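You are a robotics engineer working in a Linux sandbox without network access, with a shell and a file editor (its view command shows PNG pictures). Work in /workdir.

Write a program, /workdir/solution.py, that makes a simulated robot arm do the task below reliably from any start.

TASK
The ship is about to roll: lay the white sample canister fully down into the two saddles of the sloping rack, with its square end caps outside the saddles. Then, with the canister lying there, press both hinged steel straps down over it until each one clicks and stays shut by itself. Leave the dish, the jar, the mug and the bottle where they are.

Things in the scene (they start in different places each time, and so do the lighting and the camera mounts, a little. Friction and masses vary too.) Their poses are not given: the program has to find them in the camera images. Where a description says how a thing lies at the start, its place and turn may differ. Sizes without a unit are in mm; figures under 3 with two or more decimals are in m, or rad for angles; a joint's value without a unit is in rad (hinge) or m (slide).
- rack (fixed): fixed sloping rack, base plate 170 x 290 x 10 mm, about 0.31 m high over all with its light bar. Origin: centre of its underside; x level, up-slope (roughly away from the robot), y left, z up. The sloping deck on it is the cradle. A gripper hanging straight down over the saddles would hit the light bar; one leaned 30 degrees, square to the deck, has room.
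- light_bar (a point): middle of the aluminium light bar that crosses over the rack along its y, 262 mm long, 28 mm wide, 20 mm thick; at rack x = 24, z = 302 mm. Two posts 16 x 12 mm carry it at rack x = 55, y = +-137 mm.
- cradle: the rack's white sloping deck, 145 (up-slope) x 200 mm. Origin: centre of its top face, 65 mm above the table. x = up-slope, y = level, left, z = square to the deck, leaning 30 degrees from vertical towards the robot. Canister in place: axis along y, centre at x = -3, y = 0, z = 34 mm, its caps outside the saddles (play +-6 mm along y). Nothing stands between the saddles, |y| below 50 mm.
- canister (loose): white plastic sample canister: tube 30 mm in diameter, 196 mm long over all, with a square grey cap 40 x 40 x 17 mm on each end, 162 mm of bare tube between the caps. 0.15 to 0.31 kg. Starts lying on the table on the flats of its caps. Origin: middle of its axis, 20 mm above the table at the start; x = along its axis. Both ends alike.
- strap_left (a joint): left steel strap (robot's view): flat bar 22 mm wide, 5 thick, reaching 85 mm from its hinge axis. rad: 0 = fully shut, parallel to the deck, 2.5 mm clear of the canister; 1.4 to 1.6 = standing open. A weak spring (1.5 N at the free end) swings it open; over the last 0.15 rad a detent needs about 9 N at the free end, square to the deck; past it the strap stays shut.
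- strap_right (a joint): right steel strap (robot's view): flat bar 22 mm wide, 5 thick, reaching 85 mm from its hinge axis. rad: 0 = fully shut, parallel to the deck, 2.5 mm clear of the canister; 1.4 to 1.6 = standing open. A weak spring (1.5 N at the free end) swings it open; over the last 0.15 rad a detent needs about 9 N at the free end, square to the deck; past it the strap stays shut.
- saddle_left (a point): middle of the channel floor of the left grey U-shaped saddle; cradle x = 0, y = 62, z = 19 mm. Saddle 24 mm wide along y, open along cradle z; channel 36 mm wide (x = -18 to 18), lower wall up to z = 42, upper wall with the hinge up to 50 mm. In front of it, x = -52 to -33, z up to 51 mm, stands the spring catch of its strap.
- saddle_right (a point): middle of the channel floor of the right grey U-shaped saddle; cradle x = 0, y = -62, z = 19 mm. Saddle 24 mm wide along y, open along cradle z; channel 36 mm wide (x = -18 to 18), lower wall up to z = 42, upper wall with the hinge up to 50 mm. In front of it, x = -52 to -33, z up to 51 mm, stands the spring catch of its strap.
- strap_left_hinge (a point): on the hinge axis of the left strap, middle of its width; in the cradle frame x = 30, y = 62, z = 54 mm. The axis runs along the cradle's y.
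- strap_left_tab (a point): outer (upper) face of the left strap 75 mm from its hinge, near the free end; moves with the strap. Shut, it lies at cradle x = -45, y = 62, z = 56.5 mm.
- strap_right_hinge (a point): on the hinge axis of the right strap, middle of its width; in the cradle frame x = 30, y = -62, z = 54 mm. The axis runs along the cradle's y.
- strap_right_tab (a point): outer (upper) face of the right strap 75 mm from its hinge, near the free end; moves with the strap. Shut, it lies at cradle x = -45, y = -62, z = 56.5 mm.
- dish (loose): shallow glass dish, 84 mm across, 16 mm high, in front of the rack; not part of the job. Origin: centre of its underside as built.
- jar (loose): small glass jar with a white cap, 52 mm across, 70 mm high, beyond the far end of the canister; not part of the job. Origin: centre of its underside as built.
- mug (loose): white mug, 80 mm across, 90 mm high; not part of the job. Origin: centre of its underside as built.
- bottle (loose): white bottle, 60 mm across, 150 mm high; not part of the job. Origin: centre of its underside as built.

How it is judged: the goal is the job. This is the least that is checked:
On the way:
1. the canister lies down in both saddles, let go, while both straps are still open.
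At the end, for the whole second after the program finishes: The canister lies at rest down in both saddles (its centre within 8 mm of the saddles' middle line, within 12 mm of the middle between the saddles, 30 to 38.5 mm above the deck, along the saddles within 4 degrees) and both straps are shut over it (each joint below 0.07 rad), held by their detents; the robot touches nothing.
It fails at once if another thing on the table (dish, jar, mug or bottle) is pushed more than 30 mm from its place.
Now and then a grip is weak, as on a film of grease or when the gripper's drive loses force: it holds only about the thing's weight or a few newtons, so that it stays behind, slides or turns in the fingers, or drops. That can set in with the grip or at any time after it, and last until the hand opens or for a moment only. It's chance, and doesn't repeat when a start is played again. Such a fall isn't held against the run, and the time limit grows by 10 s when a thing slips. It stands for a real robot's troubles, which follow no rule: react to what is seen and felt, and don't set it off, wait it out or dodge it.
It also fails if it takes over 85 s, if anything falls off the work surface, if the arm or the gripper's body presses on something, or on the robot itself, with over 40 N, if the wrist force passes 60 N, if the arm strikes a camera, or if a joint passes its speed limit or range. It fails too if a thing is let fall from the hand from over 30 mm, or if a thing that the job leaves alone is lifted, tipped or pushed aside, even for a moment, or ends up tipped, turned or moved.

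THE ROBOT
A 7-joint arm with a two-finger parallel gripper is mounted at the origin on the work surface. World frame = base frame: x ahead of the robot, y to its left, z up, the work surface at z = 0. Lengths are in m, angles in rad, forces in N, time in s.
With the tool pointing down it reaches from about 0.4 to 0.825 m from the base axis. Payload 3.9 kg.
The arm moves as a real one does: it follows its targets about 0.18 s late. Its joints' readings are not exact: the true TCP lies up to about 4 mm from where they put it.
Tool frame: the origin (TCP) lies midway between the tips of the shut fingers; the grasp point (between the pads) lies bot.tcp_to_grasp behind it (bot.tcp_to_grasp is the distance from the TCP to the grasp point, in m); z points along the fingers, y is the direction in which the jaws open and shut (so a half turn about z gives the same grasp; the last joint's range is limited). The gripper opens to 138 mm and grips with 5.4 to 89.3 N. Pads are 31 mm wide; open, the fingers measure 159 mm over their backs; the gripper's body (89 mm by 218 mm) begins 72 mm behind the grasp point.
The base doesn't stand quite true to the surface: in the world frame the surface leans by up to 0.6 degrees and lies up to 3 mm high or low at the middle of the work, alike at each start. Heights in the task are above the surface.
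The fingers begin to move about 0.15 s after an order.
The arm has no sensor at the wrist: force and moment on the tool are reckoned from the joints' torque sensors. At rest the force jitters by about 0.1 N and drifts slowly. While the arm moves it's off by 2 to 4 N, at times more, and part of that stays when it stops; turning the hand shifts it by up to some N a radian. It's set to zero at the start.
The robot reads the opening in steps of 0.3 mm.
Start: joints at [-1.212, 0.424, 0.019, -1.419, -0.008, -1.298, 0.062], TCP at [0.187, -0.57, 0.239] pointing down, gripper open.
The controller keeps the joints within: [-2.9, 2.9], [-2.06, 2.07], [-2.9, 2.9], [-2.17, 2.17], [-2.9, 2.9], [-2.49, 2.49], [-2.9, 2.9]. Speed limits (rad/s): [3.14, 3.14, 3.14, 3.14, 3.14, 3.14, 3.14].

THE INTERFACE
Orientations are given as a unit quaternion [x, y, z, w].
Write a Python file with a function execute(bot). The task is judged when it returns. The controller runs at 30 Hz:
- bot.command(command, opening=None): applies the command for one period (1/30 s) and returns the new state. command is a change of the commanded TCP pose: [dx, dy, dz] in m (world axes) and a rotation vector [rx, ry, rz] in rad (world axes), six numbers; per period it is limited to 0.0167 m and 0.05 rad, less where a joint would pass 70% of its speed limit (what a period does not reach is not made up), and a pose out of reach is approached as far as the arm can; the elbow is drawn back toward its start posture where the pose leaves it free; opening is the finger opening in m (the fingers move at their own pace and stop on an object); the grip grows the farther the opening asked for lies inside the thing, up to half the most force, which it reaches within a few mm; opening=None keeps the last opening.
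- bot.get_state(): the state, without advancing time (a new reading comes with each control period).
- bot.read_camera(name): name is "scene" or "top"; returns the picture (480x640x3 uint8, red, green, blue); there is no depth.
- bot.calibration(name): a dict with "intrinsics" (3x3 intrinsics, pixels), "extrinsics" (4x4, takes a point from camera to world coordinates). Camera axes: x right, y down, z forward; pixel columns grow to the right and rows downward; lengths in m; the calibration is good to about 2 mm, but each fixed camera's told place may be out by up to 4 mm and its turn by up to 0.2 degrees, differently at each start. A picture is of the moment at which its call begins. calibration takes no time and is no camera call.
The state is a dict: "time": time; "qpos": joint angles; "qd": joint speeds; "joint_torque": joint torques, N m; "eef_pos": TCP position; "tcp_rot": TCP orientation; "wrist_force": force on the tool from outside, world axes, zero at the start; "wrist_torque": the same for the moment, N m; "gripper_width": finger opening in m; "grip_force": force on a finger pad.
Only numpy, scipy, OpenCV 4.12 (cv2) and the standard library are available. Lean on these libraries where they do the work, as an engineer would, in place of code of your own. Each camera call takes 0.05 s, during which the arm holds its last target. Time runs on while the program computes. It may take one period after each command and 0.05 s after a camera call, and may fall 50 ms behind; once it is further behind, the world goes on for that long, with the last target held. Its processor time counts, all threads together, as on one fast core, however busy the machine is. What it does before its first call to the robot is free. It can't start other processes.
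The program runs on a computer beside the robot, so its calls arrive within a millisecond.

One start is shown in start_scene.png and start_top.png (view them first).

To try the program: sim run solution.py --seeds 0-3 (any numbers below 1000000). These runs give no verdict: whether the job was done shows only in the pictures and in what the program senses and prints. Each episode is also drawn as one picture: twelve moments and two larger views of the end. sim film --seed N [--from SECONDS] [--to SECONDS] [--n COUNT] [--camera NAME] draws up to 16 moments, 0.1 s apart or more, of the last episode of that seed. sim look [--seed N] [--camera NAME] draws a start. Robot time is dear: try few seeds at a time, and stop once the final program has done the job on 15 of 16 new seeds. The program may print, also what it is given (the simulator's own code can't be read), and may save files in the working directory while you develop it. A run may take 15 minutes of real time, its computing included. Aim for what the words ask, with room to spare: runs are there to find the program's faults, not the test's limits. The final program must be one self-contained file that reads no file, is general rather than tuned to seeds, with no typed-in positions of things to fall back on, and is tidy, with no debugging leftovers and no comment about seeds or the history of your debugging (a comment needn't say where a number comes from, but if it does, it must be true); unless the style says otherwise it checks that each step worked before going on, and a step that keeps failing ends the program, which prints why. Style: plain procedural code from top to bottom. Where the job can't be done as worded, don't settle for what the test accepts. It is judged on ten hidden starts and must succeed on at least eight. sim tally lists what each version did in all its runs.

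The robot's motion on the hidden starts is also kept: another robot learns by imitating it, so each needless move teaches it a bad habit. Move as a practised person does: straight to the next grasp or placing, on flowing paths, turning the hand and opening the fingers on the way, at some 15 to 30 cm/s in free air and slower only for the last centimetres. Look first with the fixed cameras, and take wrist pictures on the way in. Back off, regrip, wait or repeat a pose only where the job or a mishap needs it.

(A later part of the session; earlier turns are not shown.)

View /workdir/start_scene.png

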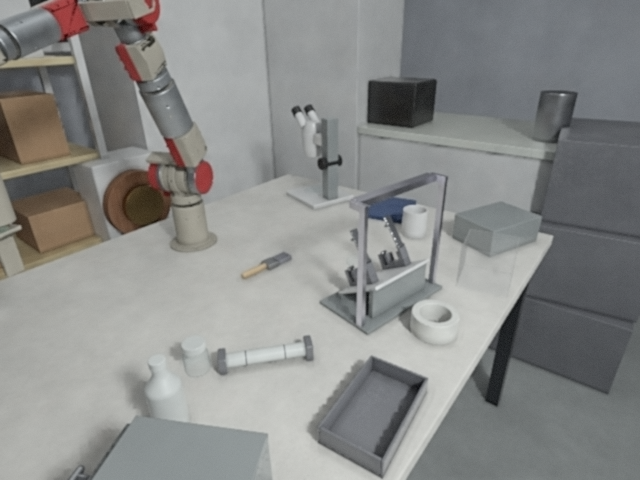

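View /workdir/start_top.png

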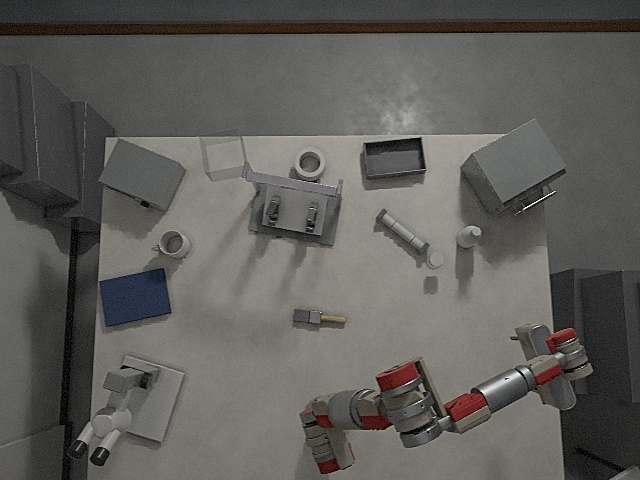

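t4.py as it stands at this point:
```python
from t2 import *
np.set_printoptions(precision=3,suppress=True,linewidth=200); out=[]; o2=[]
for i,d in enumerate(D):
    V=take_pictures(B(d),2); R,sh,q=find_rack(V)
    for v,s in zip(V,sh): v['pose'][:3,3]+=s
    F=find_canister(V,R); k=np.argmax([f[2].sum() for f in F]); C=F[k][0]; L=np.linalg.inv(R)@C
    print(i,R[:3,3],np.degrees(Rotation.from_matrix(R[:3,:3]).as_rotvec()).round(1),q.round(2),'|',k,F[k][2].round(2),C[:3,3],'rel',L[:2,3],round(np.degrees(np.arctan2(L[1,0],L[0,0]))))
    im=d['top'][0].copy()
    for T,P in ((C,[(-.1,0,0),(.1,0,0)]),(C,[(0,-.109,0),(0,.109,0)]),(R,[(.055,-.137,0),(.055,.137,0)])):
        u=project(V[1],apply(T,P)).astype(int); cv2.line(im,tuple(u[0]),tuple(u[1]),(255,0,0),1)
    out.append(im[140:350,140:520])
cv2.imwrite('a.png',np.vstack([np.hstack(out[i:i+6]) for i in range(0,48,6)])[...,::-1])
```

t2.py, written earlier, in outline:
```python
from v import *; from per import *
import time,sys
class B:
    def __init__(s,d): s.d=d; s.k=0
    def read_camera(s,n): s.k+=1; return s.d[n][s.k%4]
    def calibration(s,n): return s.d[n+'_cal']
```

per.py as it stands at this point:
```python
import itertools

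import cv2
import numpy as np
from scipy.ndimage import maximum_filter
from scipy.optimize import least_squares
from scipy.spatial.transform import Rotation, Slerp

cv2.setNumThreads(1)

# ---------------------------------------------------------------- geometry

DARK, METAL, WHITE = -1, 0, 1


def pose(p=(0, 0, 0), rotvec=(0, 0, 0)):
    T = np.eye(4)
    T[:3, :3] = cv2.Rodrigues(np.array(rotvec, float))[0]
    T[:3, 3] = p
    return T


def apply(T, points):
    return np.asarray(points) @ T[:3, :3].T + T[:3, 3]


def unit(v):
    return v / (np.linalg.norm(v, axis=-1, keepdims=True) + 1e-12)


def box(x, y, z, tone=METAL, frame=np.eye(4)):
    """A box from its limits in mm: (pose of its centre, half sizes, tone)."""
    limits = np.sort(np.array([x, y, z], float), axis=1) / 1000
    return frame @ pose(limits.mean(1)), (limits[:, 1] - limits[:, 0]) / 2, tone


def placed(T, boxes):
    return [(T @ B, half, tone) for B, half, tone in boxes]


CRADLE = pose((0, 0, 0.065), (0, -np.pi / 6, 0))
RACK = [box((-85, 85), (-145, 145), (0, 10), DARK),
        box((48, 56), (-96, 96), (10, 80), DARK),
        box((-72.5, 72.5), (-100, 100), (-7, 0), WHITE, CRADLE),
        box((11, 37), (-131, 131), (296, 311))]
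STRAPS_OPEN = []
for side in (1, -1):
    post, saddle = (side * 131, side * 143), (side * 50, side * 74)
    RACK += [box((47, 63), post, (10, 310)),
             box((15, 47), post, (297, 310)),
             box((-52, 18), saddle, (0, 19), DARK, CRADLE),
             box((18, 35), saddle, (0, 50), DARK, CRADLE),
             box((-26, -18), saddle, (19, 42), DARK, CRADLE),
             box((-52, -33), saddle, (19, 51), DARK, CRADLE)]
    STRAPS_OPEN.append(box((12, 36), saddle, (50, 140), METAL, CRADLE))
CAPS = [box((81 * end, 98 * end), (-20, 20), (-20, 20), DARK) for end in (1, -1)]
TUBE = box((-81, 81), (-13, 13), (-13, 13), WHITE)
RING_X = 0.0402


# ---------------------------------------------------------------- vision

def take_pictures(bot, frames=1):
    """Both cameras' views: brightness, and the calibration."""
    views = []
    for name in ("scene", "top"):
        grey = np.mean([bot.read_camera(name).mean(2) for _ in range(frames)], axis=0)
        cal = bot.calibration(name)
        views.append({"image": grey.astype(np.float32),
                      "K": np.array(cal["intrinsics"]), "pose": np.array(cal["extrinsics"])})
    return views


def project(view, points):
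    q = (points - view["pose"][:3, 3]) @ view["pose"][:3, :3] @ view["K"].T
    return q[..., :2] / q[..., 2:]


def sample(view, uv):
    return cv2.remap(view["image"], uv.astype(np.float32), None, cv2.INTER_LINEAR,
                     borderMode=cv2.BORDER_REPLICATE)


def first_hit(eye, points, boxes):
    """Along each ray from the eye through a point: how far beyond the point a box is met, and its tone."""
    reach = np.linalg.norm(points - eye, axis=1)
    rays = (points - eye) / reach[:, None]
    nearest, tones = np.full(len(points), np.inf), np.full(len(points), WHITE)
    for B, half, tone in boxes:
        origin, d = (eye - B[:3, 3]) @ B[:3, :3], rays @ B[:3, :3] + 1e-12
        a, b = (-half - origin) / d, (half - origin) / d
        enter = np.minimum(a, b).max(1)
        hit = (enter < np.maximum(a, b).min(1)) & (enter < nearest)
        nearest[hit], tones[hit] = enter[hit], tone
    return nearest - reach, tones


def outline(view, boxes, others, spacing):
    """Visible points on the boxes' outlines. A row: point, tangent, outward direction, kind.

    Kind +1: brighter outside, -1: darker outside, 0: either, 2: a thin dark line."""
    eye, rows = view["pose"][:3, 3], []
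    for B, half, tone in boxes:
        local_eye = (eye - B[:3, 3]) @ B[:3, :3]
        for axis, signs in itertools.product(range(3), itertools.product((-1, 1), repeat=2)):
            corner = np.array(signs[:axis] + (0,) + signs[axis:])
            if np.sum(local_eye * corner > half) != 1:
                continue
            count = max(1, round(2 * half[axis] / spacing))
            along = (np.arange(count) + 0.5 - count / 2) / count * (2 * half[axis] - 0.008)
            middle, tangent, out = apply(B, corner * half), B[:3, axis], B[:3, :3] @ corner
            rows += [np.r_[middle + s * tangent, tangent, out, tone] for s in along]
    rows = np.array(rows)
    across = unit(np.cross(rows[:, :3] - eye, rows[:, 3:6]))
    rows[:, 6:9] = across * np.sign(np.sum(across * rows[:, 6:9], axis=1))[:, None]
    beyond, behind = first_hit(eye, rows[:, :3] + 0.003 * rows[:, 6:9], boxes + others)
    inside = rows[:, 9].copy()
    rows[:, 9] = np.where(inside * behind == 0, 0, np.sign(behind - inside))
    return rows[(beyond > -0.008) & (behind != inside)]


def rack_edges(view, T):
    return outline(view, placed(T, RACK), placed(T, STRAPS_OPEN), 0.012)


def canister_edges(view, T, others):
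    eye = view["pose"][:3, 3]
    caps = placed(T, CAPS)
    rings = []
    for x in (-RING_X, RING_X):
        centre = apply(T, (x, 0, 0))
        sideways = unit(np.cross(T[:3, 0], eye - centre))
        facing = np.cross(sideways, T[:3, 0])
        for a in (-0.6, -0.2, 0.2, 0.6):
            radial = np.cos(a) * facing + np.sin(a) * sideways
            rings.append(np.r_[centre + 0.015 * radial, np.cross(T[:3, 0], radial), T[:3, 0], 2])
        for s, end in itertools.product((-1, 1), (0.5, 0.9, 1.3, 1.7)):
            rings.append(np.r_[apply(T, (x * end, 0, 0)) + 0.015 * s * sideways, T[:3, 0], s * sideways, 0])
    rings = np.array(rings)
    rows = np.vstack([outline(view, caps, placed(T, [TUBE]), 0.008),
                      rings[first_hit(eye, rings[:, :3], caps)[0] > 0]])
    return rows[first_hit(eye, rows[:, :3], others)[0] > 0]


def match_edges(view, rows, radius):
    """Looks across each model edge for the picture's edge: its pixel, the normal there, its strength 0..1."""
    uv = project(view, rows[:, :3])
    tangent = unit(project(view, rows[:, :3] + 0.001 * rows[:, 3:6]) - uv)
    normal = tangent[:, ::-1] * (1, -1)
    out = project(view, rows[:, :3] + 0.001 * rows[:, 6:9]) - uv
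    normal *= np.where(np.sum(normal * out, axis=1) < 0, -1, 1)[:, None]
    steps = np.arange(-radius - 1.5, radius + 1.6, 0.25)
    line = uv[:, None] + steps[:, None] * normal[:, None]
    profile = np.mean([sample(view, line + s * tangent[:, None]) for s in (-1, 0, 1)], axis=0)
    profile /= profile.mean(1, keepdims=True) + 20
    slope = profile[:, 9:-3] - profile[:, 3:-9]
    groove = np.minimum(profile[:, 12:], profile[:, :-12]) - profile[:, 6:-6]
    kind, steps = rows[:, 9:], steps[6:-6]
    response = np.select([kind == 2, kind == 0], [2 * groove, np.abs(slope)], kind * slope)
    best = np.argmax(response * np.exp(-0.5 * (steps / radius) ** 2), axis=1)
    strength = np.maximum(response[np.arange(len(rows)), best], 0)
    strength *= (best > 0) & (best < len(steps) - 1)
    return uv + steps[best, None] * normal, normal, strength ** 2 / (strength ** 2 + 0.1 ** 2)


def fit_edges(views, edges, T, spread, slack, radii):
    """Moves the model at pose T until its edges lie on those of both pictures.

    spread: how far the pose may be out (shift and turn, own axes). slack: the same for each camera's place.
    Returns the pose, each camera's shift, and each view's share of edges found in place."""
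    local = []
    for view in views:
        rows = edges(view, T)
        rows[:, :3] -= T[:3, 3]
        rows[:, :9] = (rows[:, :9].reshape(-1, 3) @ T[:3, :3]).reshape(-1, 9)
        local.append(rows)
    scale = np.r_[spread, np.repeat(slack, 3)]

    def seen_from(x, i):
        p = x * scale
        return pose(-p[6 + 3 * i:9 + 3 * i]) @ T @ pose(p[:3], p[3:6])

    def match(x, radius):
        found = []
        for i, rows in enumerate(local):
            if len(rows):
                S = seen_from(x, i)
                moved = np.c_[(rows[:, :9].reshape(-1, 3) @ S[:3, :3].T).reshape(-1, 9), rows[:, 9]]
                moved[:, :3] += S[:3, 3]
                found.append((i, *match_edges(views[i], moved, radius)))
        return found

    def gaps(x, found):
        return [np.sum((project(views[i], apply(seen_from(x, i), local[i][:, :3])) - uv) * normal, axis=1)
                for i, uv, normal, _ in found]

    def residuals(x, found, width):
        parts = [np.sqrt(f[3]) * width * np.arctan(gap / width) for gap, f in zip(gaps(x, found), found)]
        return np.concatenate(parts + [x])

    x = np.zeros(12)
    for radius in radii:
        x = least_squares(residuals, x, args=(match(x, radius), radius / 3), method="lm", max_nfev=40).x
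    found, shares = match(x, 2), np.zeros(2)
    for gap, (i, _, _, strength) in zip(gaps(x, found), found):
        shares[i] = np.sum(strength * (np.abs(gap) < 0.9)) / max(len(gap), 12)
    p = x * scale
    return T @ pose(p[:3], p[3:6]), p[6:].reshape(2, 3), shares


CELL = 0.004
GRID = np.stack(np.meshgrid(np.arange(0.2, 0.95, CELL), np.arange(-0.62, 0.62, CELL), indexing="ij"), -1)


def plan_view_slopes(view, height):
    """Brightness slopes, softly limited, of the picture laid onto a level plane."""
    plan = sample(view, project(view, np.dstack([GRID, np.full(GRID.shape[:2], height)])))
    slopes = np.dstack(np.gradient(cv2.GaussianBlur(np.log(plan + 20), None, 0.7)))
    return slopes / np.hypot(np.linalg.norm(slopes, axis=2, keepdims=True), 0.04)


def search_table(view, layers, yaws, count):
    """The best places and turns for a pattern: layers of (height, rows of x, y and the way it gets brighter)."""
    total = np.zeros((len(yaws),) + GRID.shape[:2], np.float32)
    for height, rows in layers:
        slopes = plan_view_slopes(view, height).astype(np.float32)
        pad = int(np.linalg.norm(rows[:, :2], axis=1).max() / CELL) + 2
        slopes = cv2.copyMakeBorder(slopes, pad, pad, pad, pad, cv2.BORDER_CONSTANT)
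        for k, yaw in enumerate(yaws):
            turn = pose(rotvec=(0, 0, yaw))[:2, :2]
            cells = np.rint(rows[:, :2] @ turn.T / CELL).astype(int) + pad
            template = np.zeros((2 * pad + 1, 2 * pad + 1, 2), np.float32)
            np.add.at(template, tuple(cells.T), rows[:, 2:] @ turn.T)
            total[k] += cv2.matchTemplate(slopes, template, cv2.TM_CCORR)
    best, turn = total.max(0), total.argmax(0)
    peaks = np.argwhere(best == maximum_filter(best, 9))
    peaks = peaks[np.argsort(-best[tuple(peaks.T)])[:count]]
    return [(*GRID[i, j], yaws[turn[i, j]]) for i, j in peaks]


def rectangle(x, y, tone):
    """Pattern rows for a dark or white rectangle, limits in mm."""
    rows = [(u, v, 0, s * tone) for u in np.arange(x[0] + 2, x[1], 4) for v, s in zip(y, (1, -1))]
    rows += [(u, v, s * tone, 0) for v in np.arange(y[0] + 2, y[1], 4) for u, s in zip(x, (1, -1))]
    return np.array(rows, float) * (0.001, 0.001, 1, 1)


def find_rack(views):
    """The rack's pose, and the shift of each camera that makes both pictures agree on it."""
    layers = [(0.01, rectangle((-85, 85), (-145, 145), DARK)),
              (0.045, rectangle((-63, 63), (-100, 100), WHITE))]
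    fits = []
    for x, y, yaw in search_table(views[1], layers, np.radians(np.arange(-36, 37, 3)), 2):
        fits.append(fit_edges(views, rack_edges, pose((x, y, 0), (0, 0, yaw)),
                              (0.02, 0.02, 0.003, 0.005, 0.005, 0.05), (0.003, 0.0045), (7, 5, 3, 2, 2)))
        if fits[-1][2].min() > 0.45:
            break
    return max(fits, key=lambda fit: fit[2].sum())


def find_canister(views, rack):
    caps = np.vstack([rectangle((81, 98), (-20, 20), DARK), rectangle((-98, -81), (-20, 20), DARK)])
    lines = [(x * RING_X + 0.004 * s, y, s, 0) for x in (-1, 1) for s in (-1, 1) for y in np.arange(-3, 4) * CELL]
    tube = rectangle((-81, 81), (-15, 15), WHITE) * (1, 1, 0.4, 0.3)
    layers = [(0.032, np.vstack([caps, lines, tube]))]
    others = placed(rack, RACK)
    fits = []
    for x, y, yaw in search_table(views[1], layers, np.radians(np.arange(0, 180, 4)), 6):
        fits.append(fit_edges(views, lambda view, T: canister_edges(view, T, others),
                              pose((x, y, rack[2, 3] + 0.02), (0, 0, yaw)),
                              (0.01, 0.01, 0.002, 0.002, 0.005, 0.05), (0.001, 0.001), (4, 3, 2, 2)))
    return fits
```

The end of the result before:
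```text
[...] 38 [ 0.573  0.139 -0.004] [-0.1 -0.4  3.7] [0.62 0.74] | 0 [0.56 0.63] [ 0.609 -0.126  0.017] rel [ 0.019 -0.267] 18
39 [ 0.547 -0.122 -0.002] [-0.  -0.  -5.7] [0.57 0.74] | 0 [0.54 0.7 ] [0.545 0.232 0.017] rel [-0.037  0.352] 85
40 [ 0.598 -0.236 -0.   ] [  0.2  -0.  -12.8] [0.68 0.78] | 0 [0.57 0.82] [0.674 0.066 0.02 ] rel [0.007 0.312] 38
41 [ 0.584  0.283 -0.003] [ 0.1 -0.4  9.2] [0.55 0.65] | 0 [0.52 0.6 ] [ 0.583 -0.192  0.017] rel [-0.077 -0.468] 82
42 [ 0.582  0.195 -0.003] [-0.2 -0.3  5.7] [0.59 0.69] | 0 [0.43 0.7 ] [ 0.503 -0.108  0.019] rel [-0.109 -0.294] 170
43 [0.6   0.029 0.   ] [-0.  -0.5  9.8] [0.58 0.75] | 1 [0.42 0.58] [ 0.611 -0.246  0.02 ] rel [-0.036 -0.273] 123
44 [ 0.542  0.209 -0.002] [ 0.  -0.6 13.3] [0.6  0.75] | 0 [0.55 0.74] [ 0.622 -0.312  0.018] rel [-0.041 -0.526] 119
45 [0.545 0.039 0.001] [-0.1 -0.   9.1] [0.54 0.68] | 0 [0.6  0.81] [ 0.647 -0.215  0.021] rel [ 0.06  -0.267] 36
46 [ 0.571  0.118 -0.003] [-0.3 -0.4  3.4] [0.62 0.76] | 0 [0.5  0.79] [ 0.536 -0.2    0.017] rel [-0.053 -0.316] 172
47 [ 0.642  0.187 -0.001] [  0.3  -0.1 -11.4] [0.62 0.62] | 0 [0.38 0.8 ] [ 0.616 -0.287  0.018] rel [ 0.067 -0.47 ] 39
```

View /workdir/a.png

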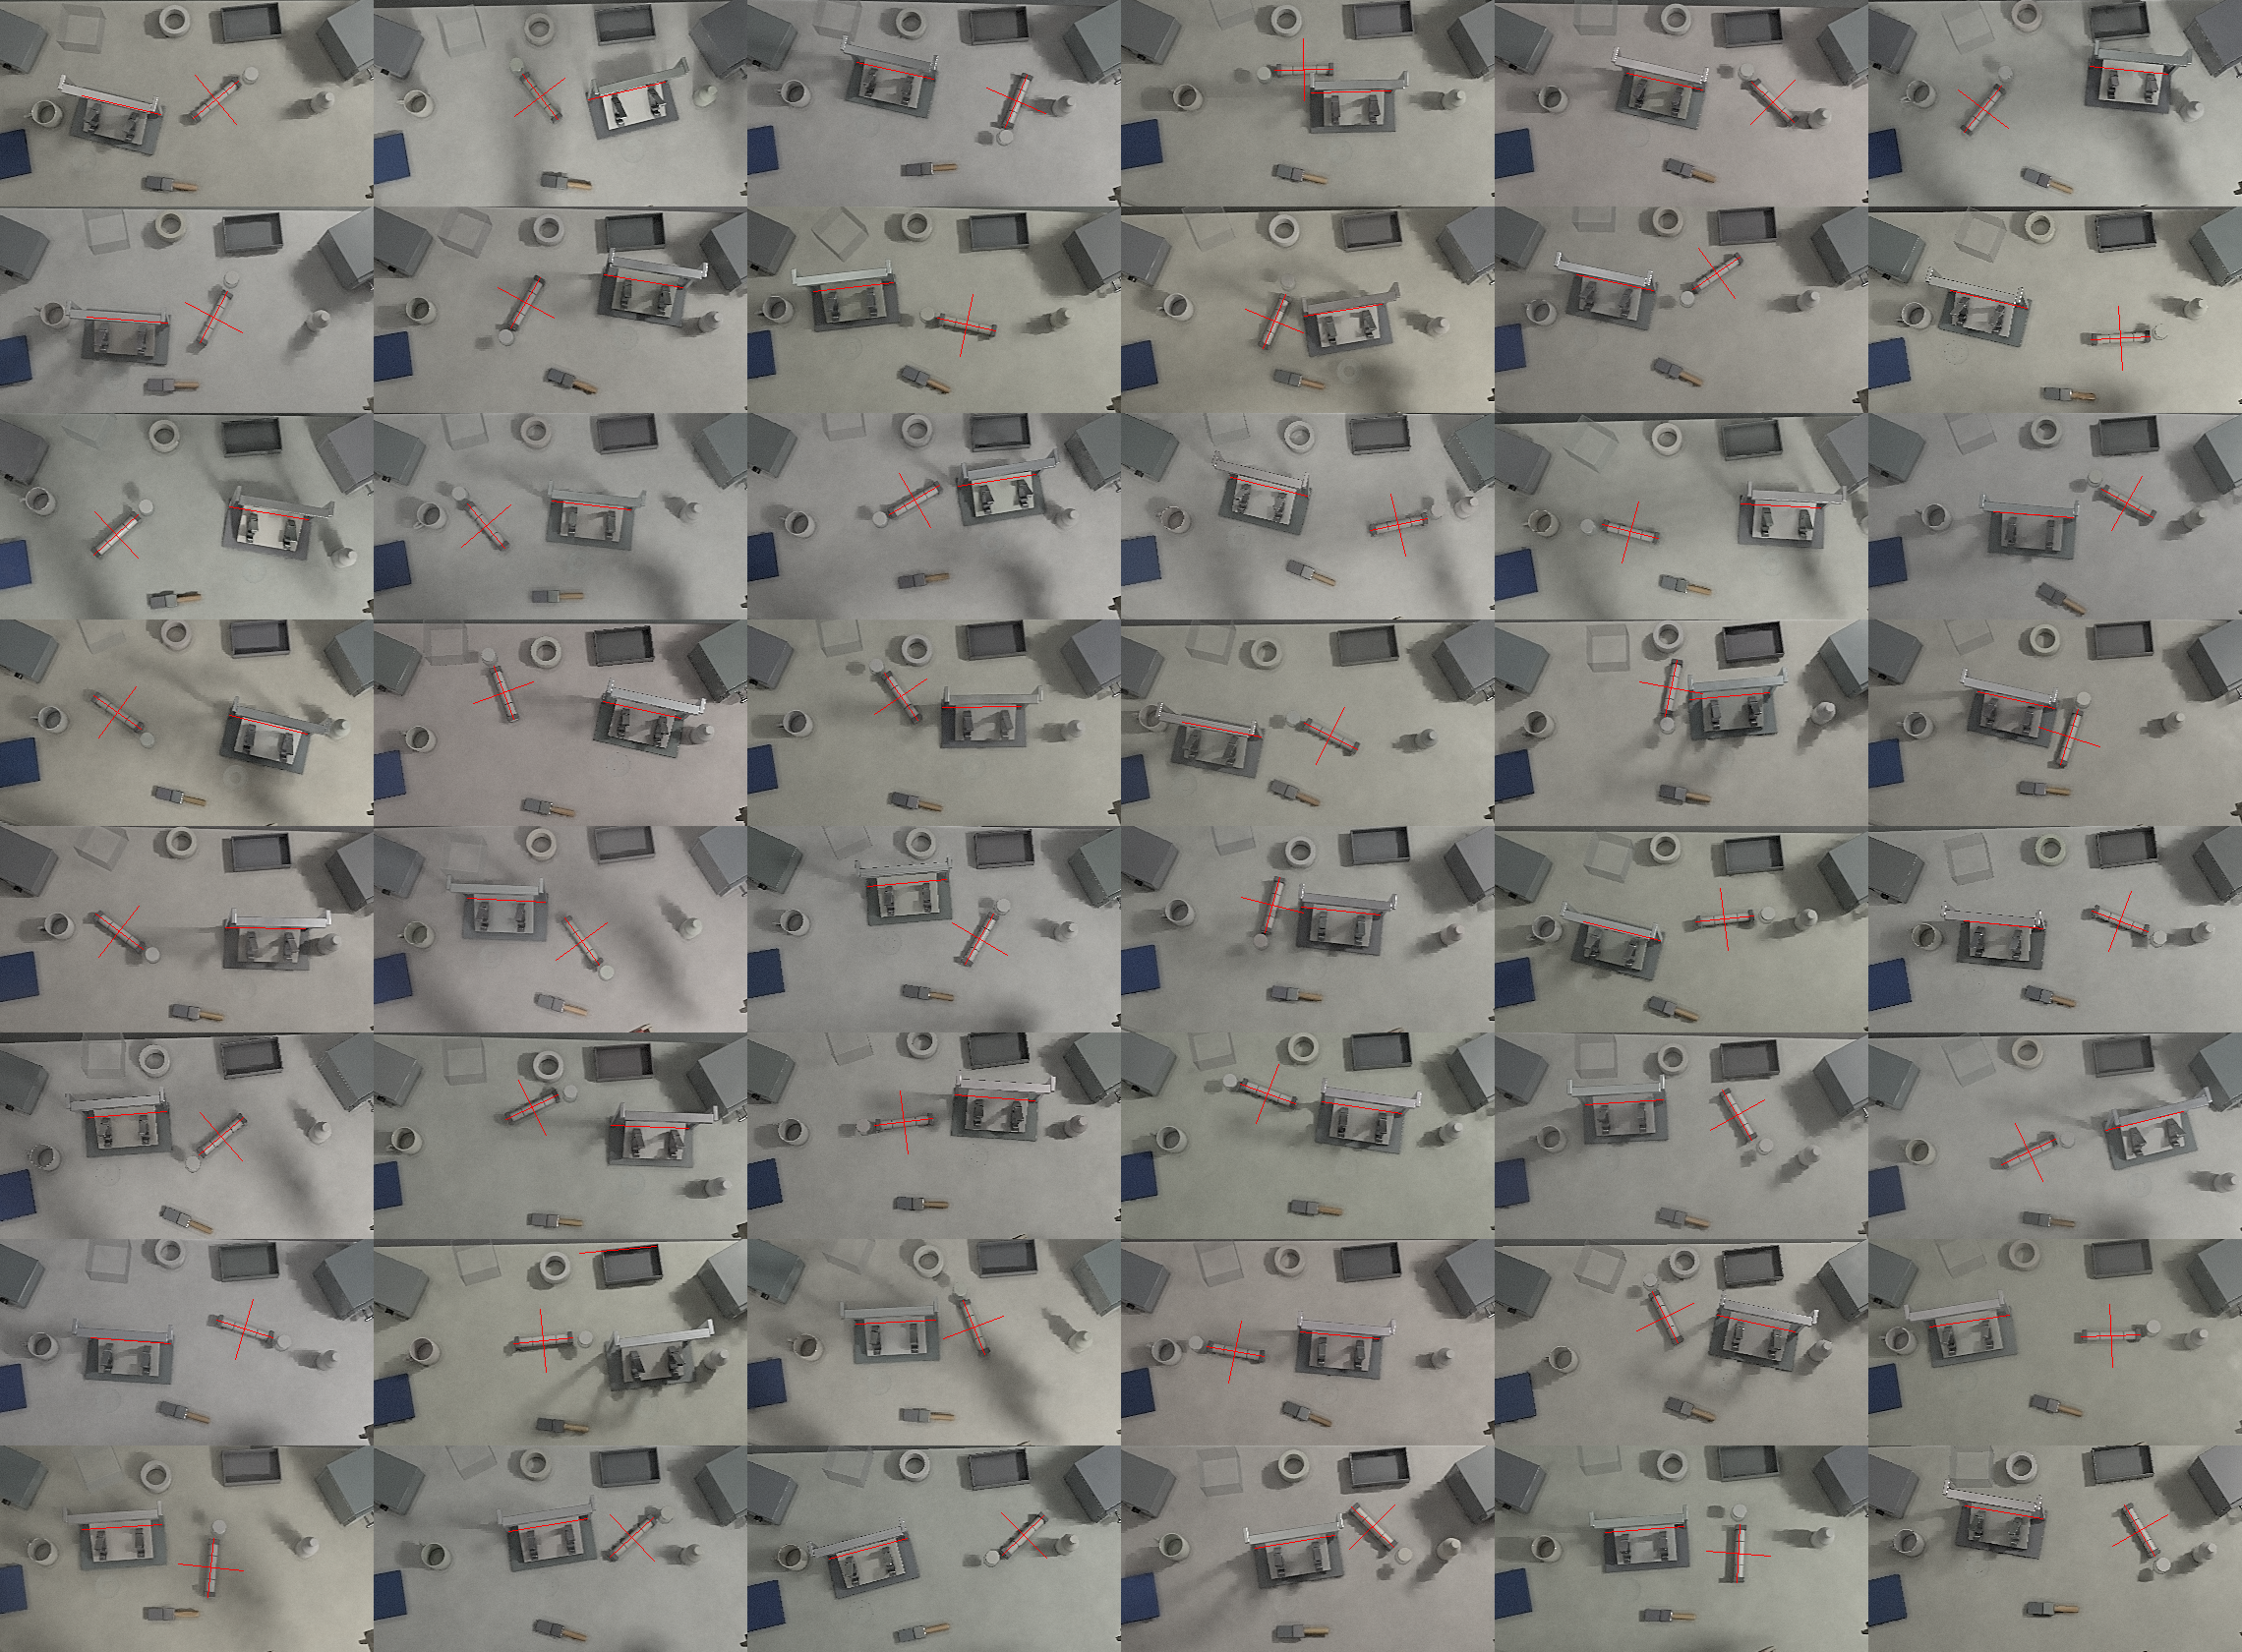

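```bash
cd /workdir; python3 - <<'E'
s=open('per.py').read()
a=s.index("    best = np.argmax(response"); b=s.index("def fit_edges")
s=s[:a]+'''    response = np.maximum(response, 0)
    strength = response ** 2 / (response ** 2 + 0.1 ** 2)
    each = np.arange(len(rows))
    offsets = np.zeros(len(rows))
    if radius > 3:      # a wide search first votes on the shift of the whole outline
        shifts = np.array([s for s in itertools.product(range(-radius, radius + 1), repeat=2)
                           if np.hypot(*s) <= radius])
        index = np.rint((shifts @ normal.T + radius) * 4).astype(int)
        offsets = normal @ shifts[np.sqrt(response * strength)[each, index].sum(1).argmax()]
    best = np.argmax(response * np.exp(-0.5 * ((steps - offsets[:, None]) / min(radius, 2)) ** 2), axis=1)
    inside = (best > 0) & (best < len(steps) - 1)
    return uv + steps[best, None] * normal, normal, strength[each, best] * inside


'''+s[b:]
s=s.replace("rectangle((-63, 63), (-100, 100), WHITE))]","rectangle((-63, 63), (-100, 100), WHITE)),\n              (0.07, np.vstack([rectangle((-60, 20), (y - 12, y + 12), DARK) for y in (62, -62)]))]")
s=s.replace("np.arange(-36, 37, 3)), 2)","np.arange(-30, 31, 3)), 6)").replace("(7, 5, 3, 2, 2)","(9, 5, 3, 2, 2)").replace("radius / 3), method","min(radius / 2, 2)), method")
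s+='''

def round_edges(view, T, profile):
    """Edges of an upright round thing; profile: (radius, bottom, top) of each of its cylinders."""
    eye, rows = view["pose"][:3, 3], []
    sideways = unit(np.cross((0, 0, 1), eye - T[:3, 3]))
    facing = np.cross(sideways, (0, 0, 1))
    for radius, bottom, top in profile:
        for s, z in itertools.product((-1, 1), np.arange(bottom + 0.005, top, 0.01)):
            rows.append(np.r_[T[:3, 3] + s * radius * sideways + (0, 0, z), 0, 0, 1, sideways, 0])
    radius, _, top = profile[-1]
    for a in np.linspace(0, 2 * np.pi, 24, endpoint=False):
        radial = np.cos(a) * facing + np.sin(a) * sideways
        rows.append(np.r_[T[:3, 3] + radius * radial + (0, 0, top), np.cross((0, 0, 1), radial), radial, 0])
    return np.array(rows)


def circle(radius, tone):
    angles = np.linspace(0, 2 * np.pi, 32, endpoint=False)
    radial = np.c_[np.cos(angles), np.sin(angles)]
    return np.c_[radius * radial, -tone * radial]
'''
open('per.py','w').write(s)
E
OMP_NUM_THREADS=1 python3 t4.py | cut -c1-100 | awk 'NR%4==0||NR==25||NR==38||NR==44'
cat > t5.py <<'E'
from t2 import *
out=[]
for i in (0,1,2,4,5,7,9,14,24,37):
    d=D[i]; V=take_pictures(B(d),2); row=[]
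    for p in ((.55,-.45,.08),(.57,.42,.05)):
      for v,w,s in zip(V,(60,30),(2,4)):
        row.append(draw(v,np.zeros((0,10)),np.array(p),w,s))
    out.append(np.hstack(row))
cv2.imwrite('a.png',np.vstack([np.hstack(out[i:i+2]) for i in range(0,10,2)]))
import pickle
out=[]
for f in ('d/kin0.pkl','d/kin.pkl'):
  for s,pc in pickle.load(open(f,'rb'))[1]:
    T=pose(s['eef_pos'],Rotation.from_quat(s['tcp_rot']).as_rotvec()); im,cal=pc['scene']; v={'K':cal['intrinsics'],'pose':cal['extrinsics']}
    im=cv2.resize(im,None,fx=4,fy=4,interpolation=cv2.INTER_CUBIC); w=s['gripper_width']*500
    for Bx,h,_ in placed(T,[box((-27,27),(-109,109),(-97,-200)),box((-62,-27),(-13,13),(-95,-128)),box((-15.5,15.5),(w,w+8),(-3,-83)),box((-15.5,15.5),(-w,-w-8),(-3,-83))]):
        for a in range(3):
            for sn in itertools.product((-1,1),repeat=2):
                c=np.insert(np.array(sn,float),a,0)*h; d=np.eye(3)[a]*h
                u=((project(v,apply(Bx,[c-d,c+d]))+.5)*4).astype(int); cv2.line(im,tuple(u[0]),tuple(u[1]),(0,255,0),1)
    c=(project(v,apply(T,(0,0,-.1)))*4).astype(int); x=np.clip(c[0]-320,0,1800);y=np.clip(c[1]-320,0,1200); out.append(im[y:y+640,x:x+640])
cv2.imwrite('b.png',np.vstack([np.hstack([out[k] for k in r]) for r in ((1,2,3),(5,7,8),(9,10,4))])[...,::-1])
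E
python3 t5.py
```

View /workdir/a.png

View /workdir/b.png

```text
3 [ 0.547 -0.137 -0.003] [-0.1 -0.3  2.3] [0.62 0.79] | 0 [0.5  0.72] [0.672 0.029 0.017] rel [0.132
7 [ 0.635 -0.265 -0.001] [-0.1 -0.3 -8.1] [0.6  0.76] | 0 [0.53 0.62] [0.599 0.13  0.017] rel [-0.09
11 [ 0.566  0.254 -0.004] [  0.   -0.1 -13.5] [0.66 0.71] | 0 [0.55 0.86] [ 0.477 -0.213  0.016] rel
15 [ 0.616  0.162 -0.003] [ -0.   -0.5 -13.4] [0.72 0.72] | 0 [0.55 0.72] [ 0.539 -0.298  0.017] rel
19 [ 0.578 -0.286 -0.001] [ -0.   -0.1 -12.8] [0.57 0.73] | 0 [0.64 0.71] [0.685 0.179 0.019] rel [0
23 [ 0.584  0.143 -0.003] [ -0.   -0.3 -11.3] [0.57 0.67] | 0 [0.46 0.7 ] [ 0.508 -0.055  0.017] rel
24 [ 0.532 -0.256 -0.004] [ 0.  -0.  -0.1] [0.61 0.67] | 0 [0.58 0.69] [0.56  0.245 0.015] rel [0.02
27 [ 0.572 -0.103 -0.002] [-0.2 -0.3 -5. ] [0.62 0.77] | 0 [0.51 0.63] [0.639 0.129 0.018] rel [0.04
31 [ 0.58  -0.336 -0.001] [-0.  -0.4 -0.9] [0.49 0.73] | 0 [0.51 0.8 ] [0.69  0.076 0.019] rel [0.10
35 [ 0.581 -0.322 -0.002] [-0.2 -0.4 12.6] [0.54 0.75] | 0 [0.52 0.68] [0.529 0.086 0.017] rel [0.03
37 [ 0.523 -0.287 -0.002] [-0.   0.1  5.7] [0.47 0.72] | 0 [0.48 0.81] [0.598 0.072 0.016] rel [0.11
39 [ 0.547 -0.122 -0.002] [-0.  -0.1 -5.7] [0.57 0.75] | 0 [0.57 0.69] [0.545 0.232 0.016] rel [-0.0
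43 [0.6   0.029 0.   ] [-0.1 -0.5  9.8] [0.58 0.75] | 1 [0.42 0.59] [ 0.611 -0.245  0.02 ] rel [-0.0
47 [ 0.643  0.188 -0.002] [  0.2  -0.3 -11.4] [0.63 0.61] | 0 [0.47 0.8 ] [ 0.616 -0.287  0.018] rel
```

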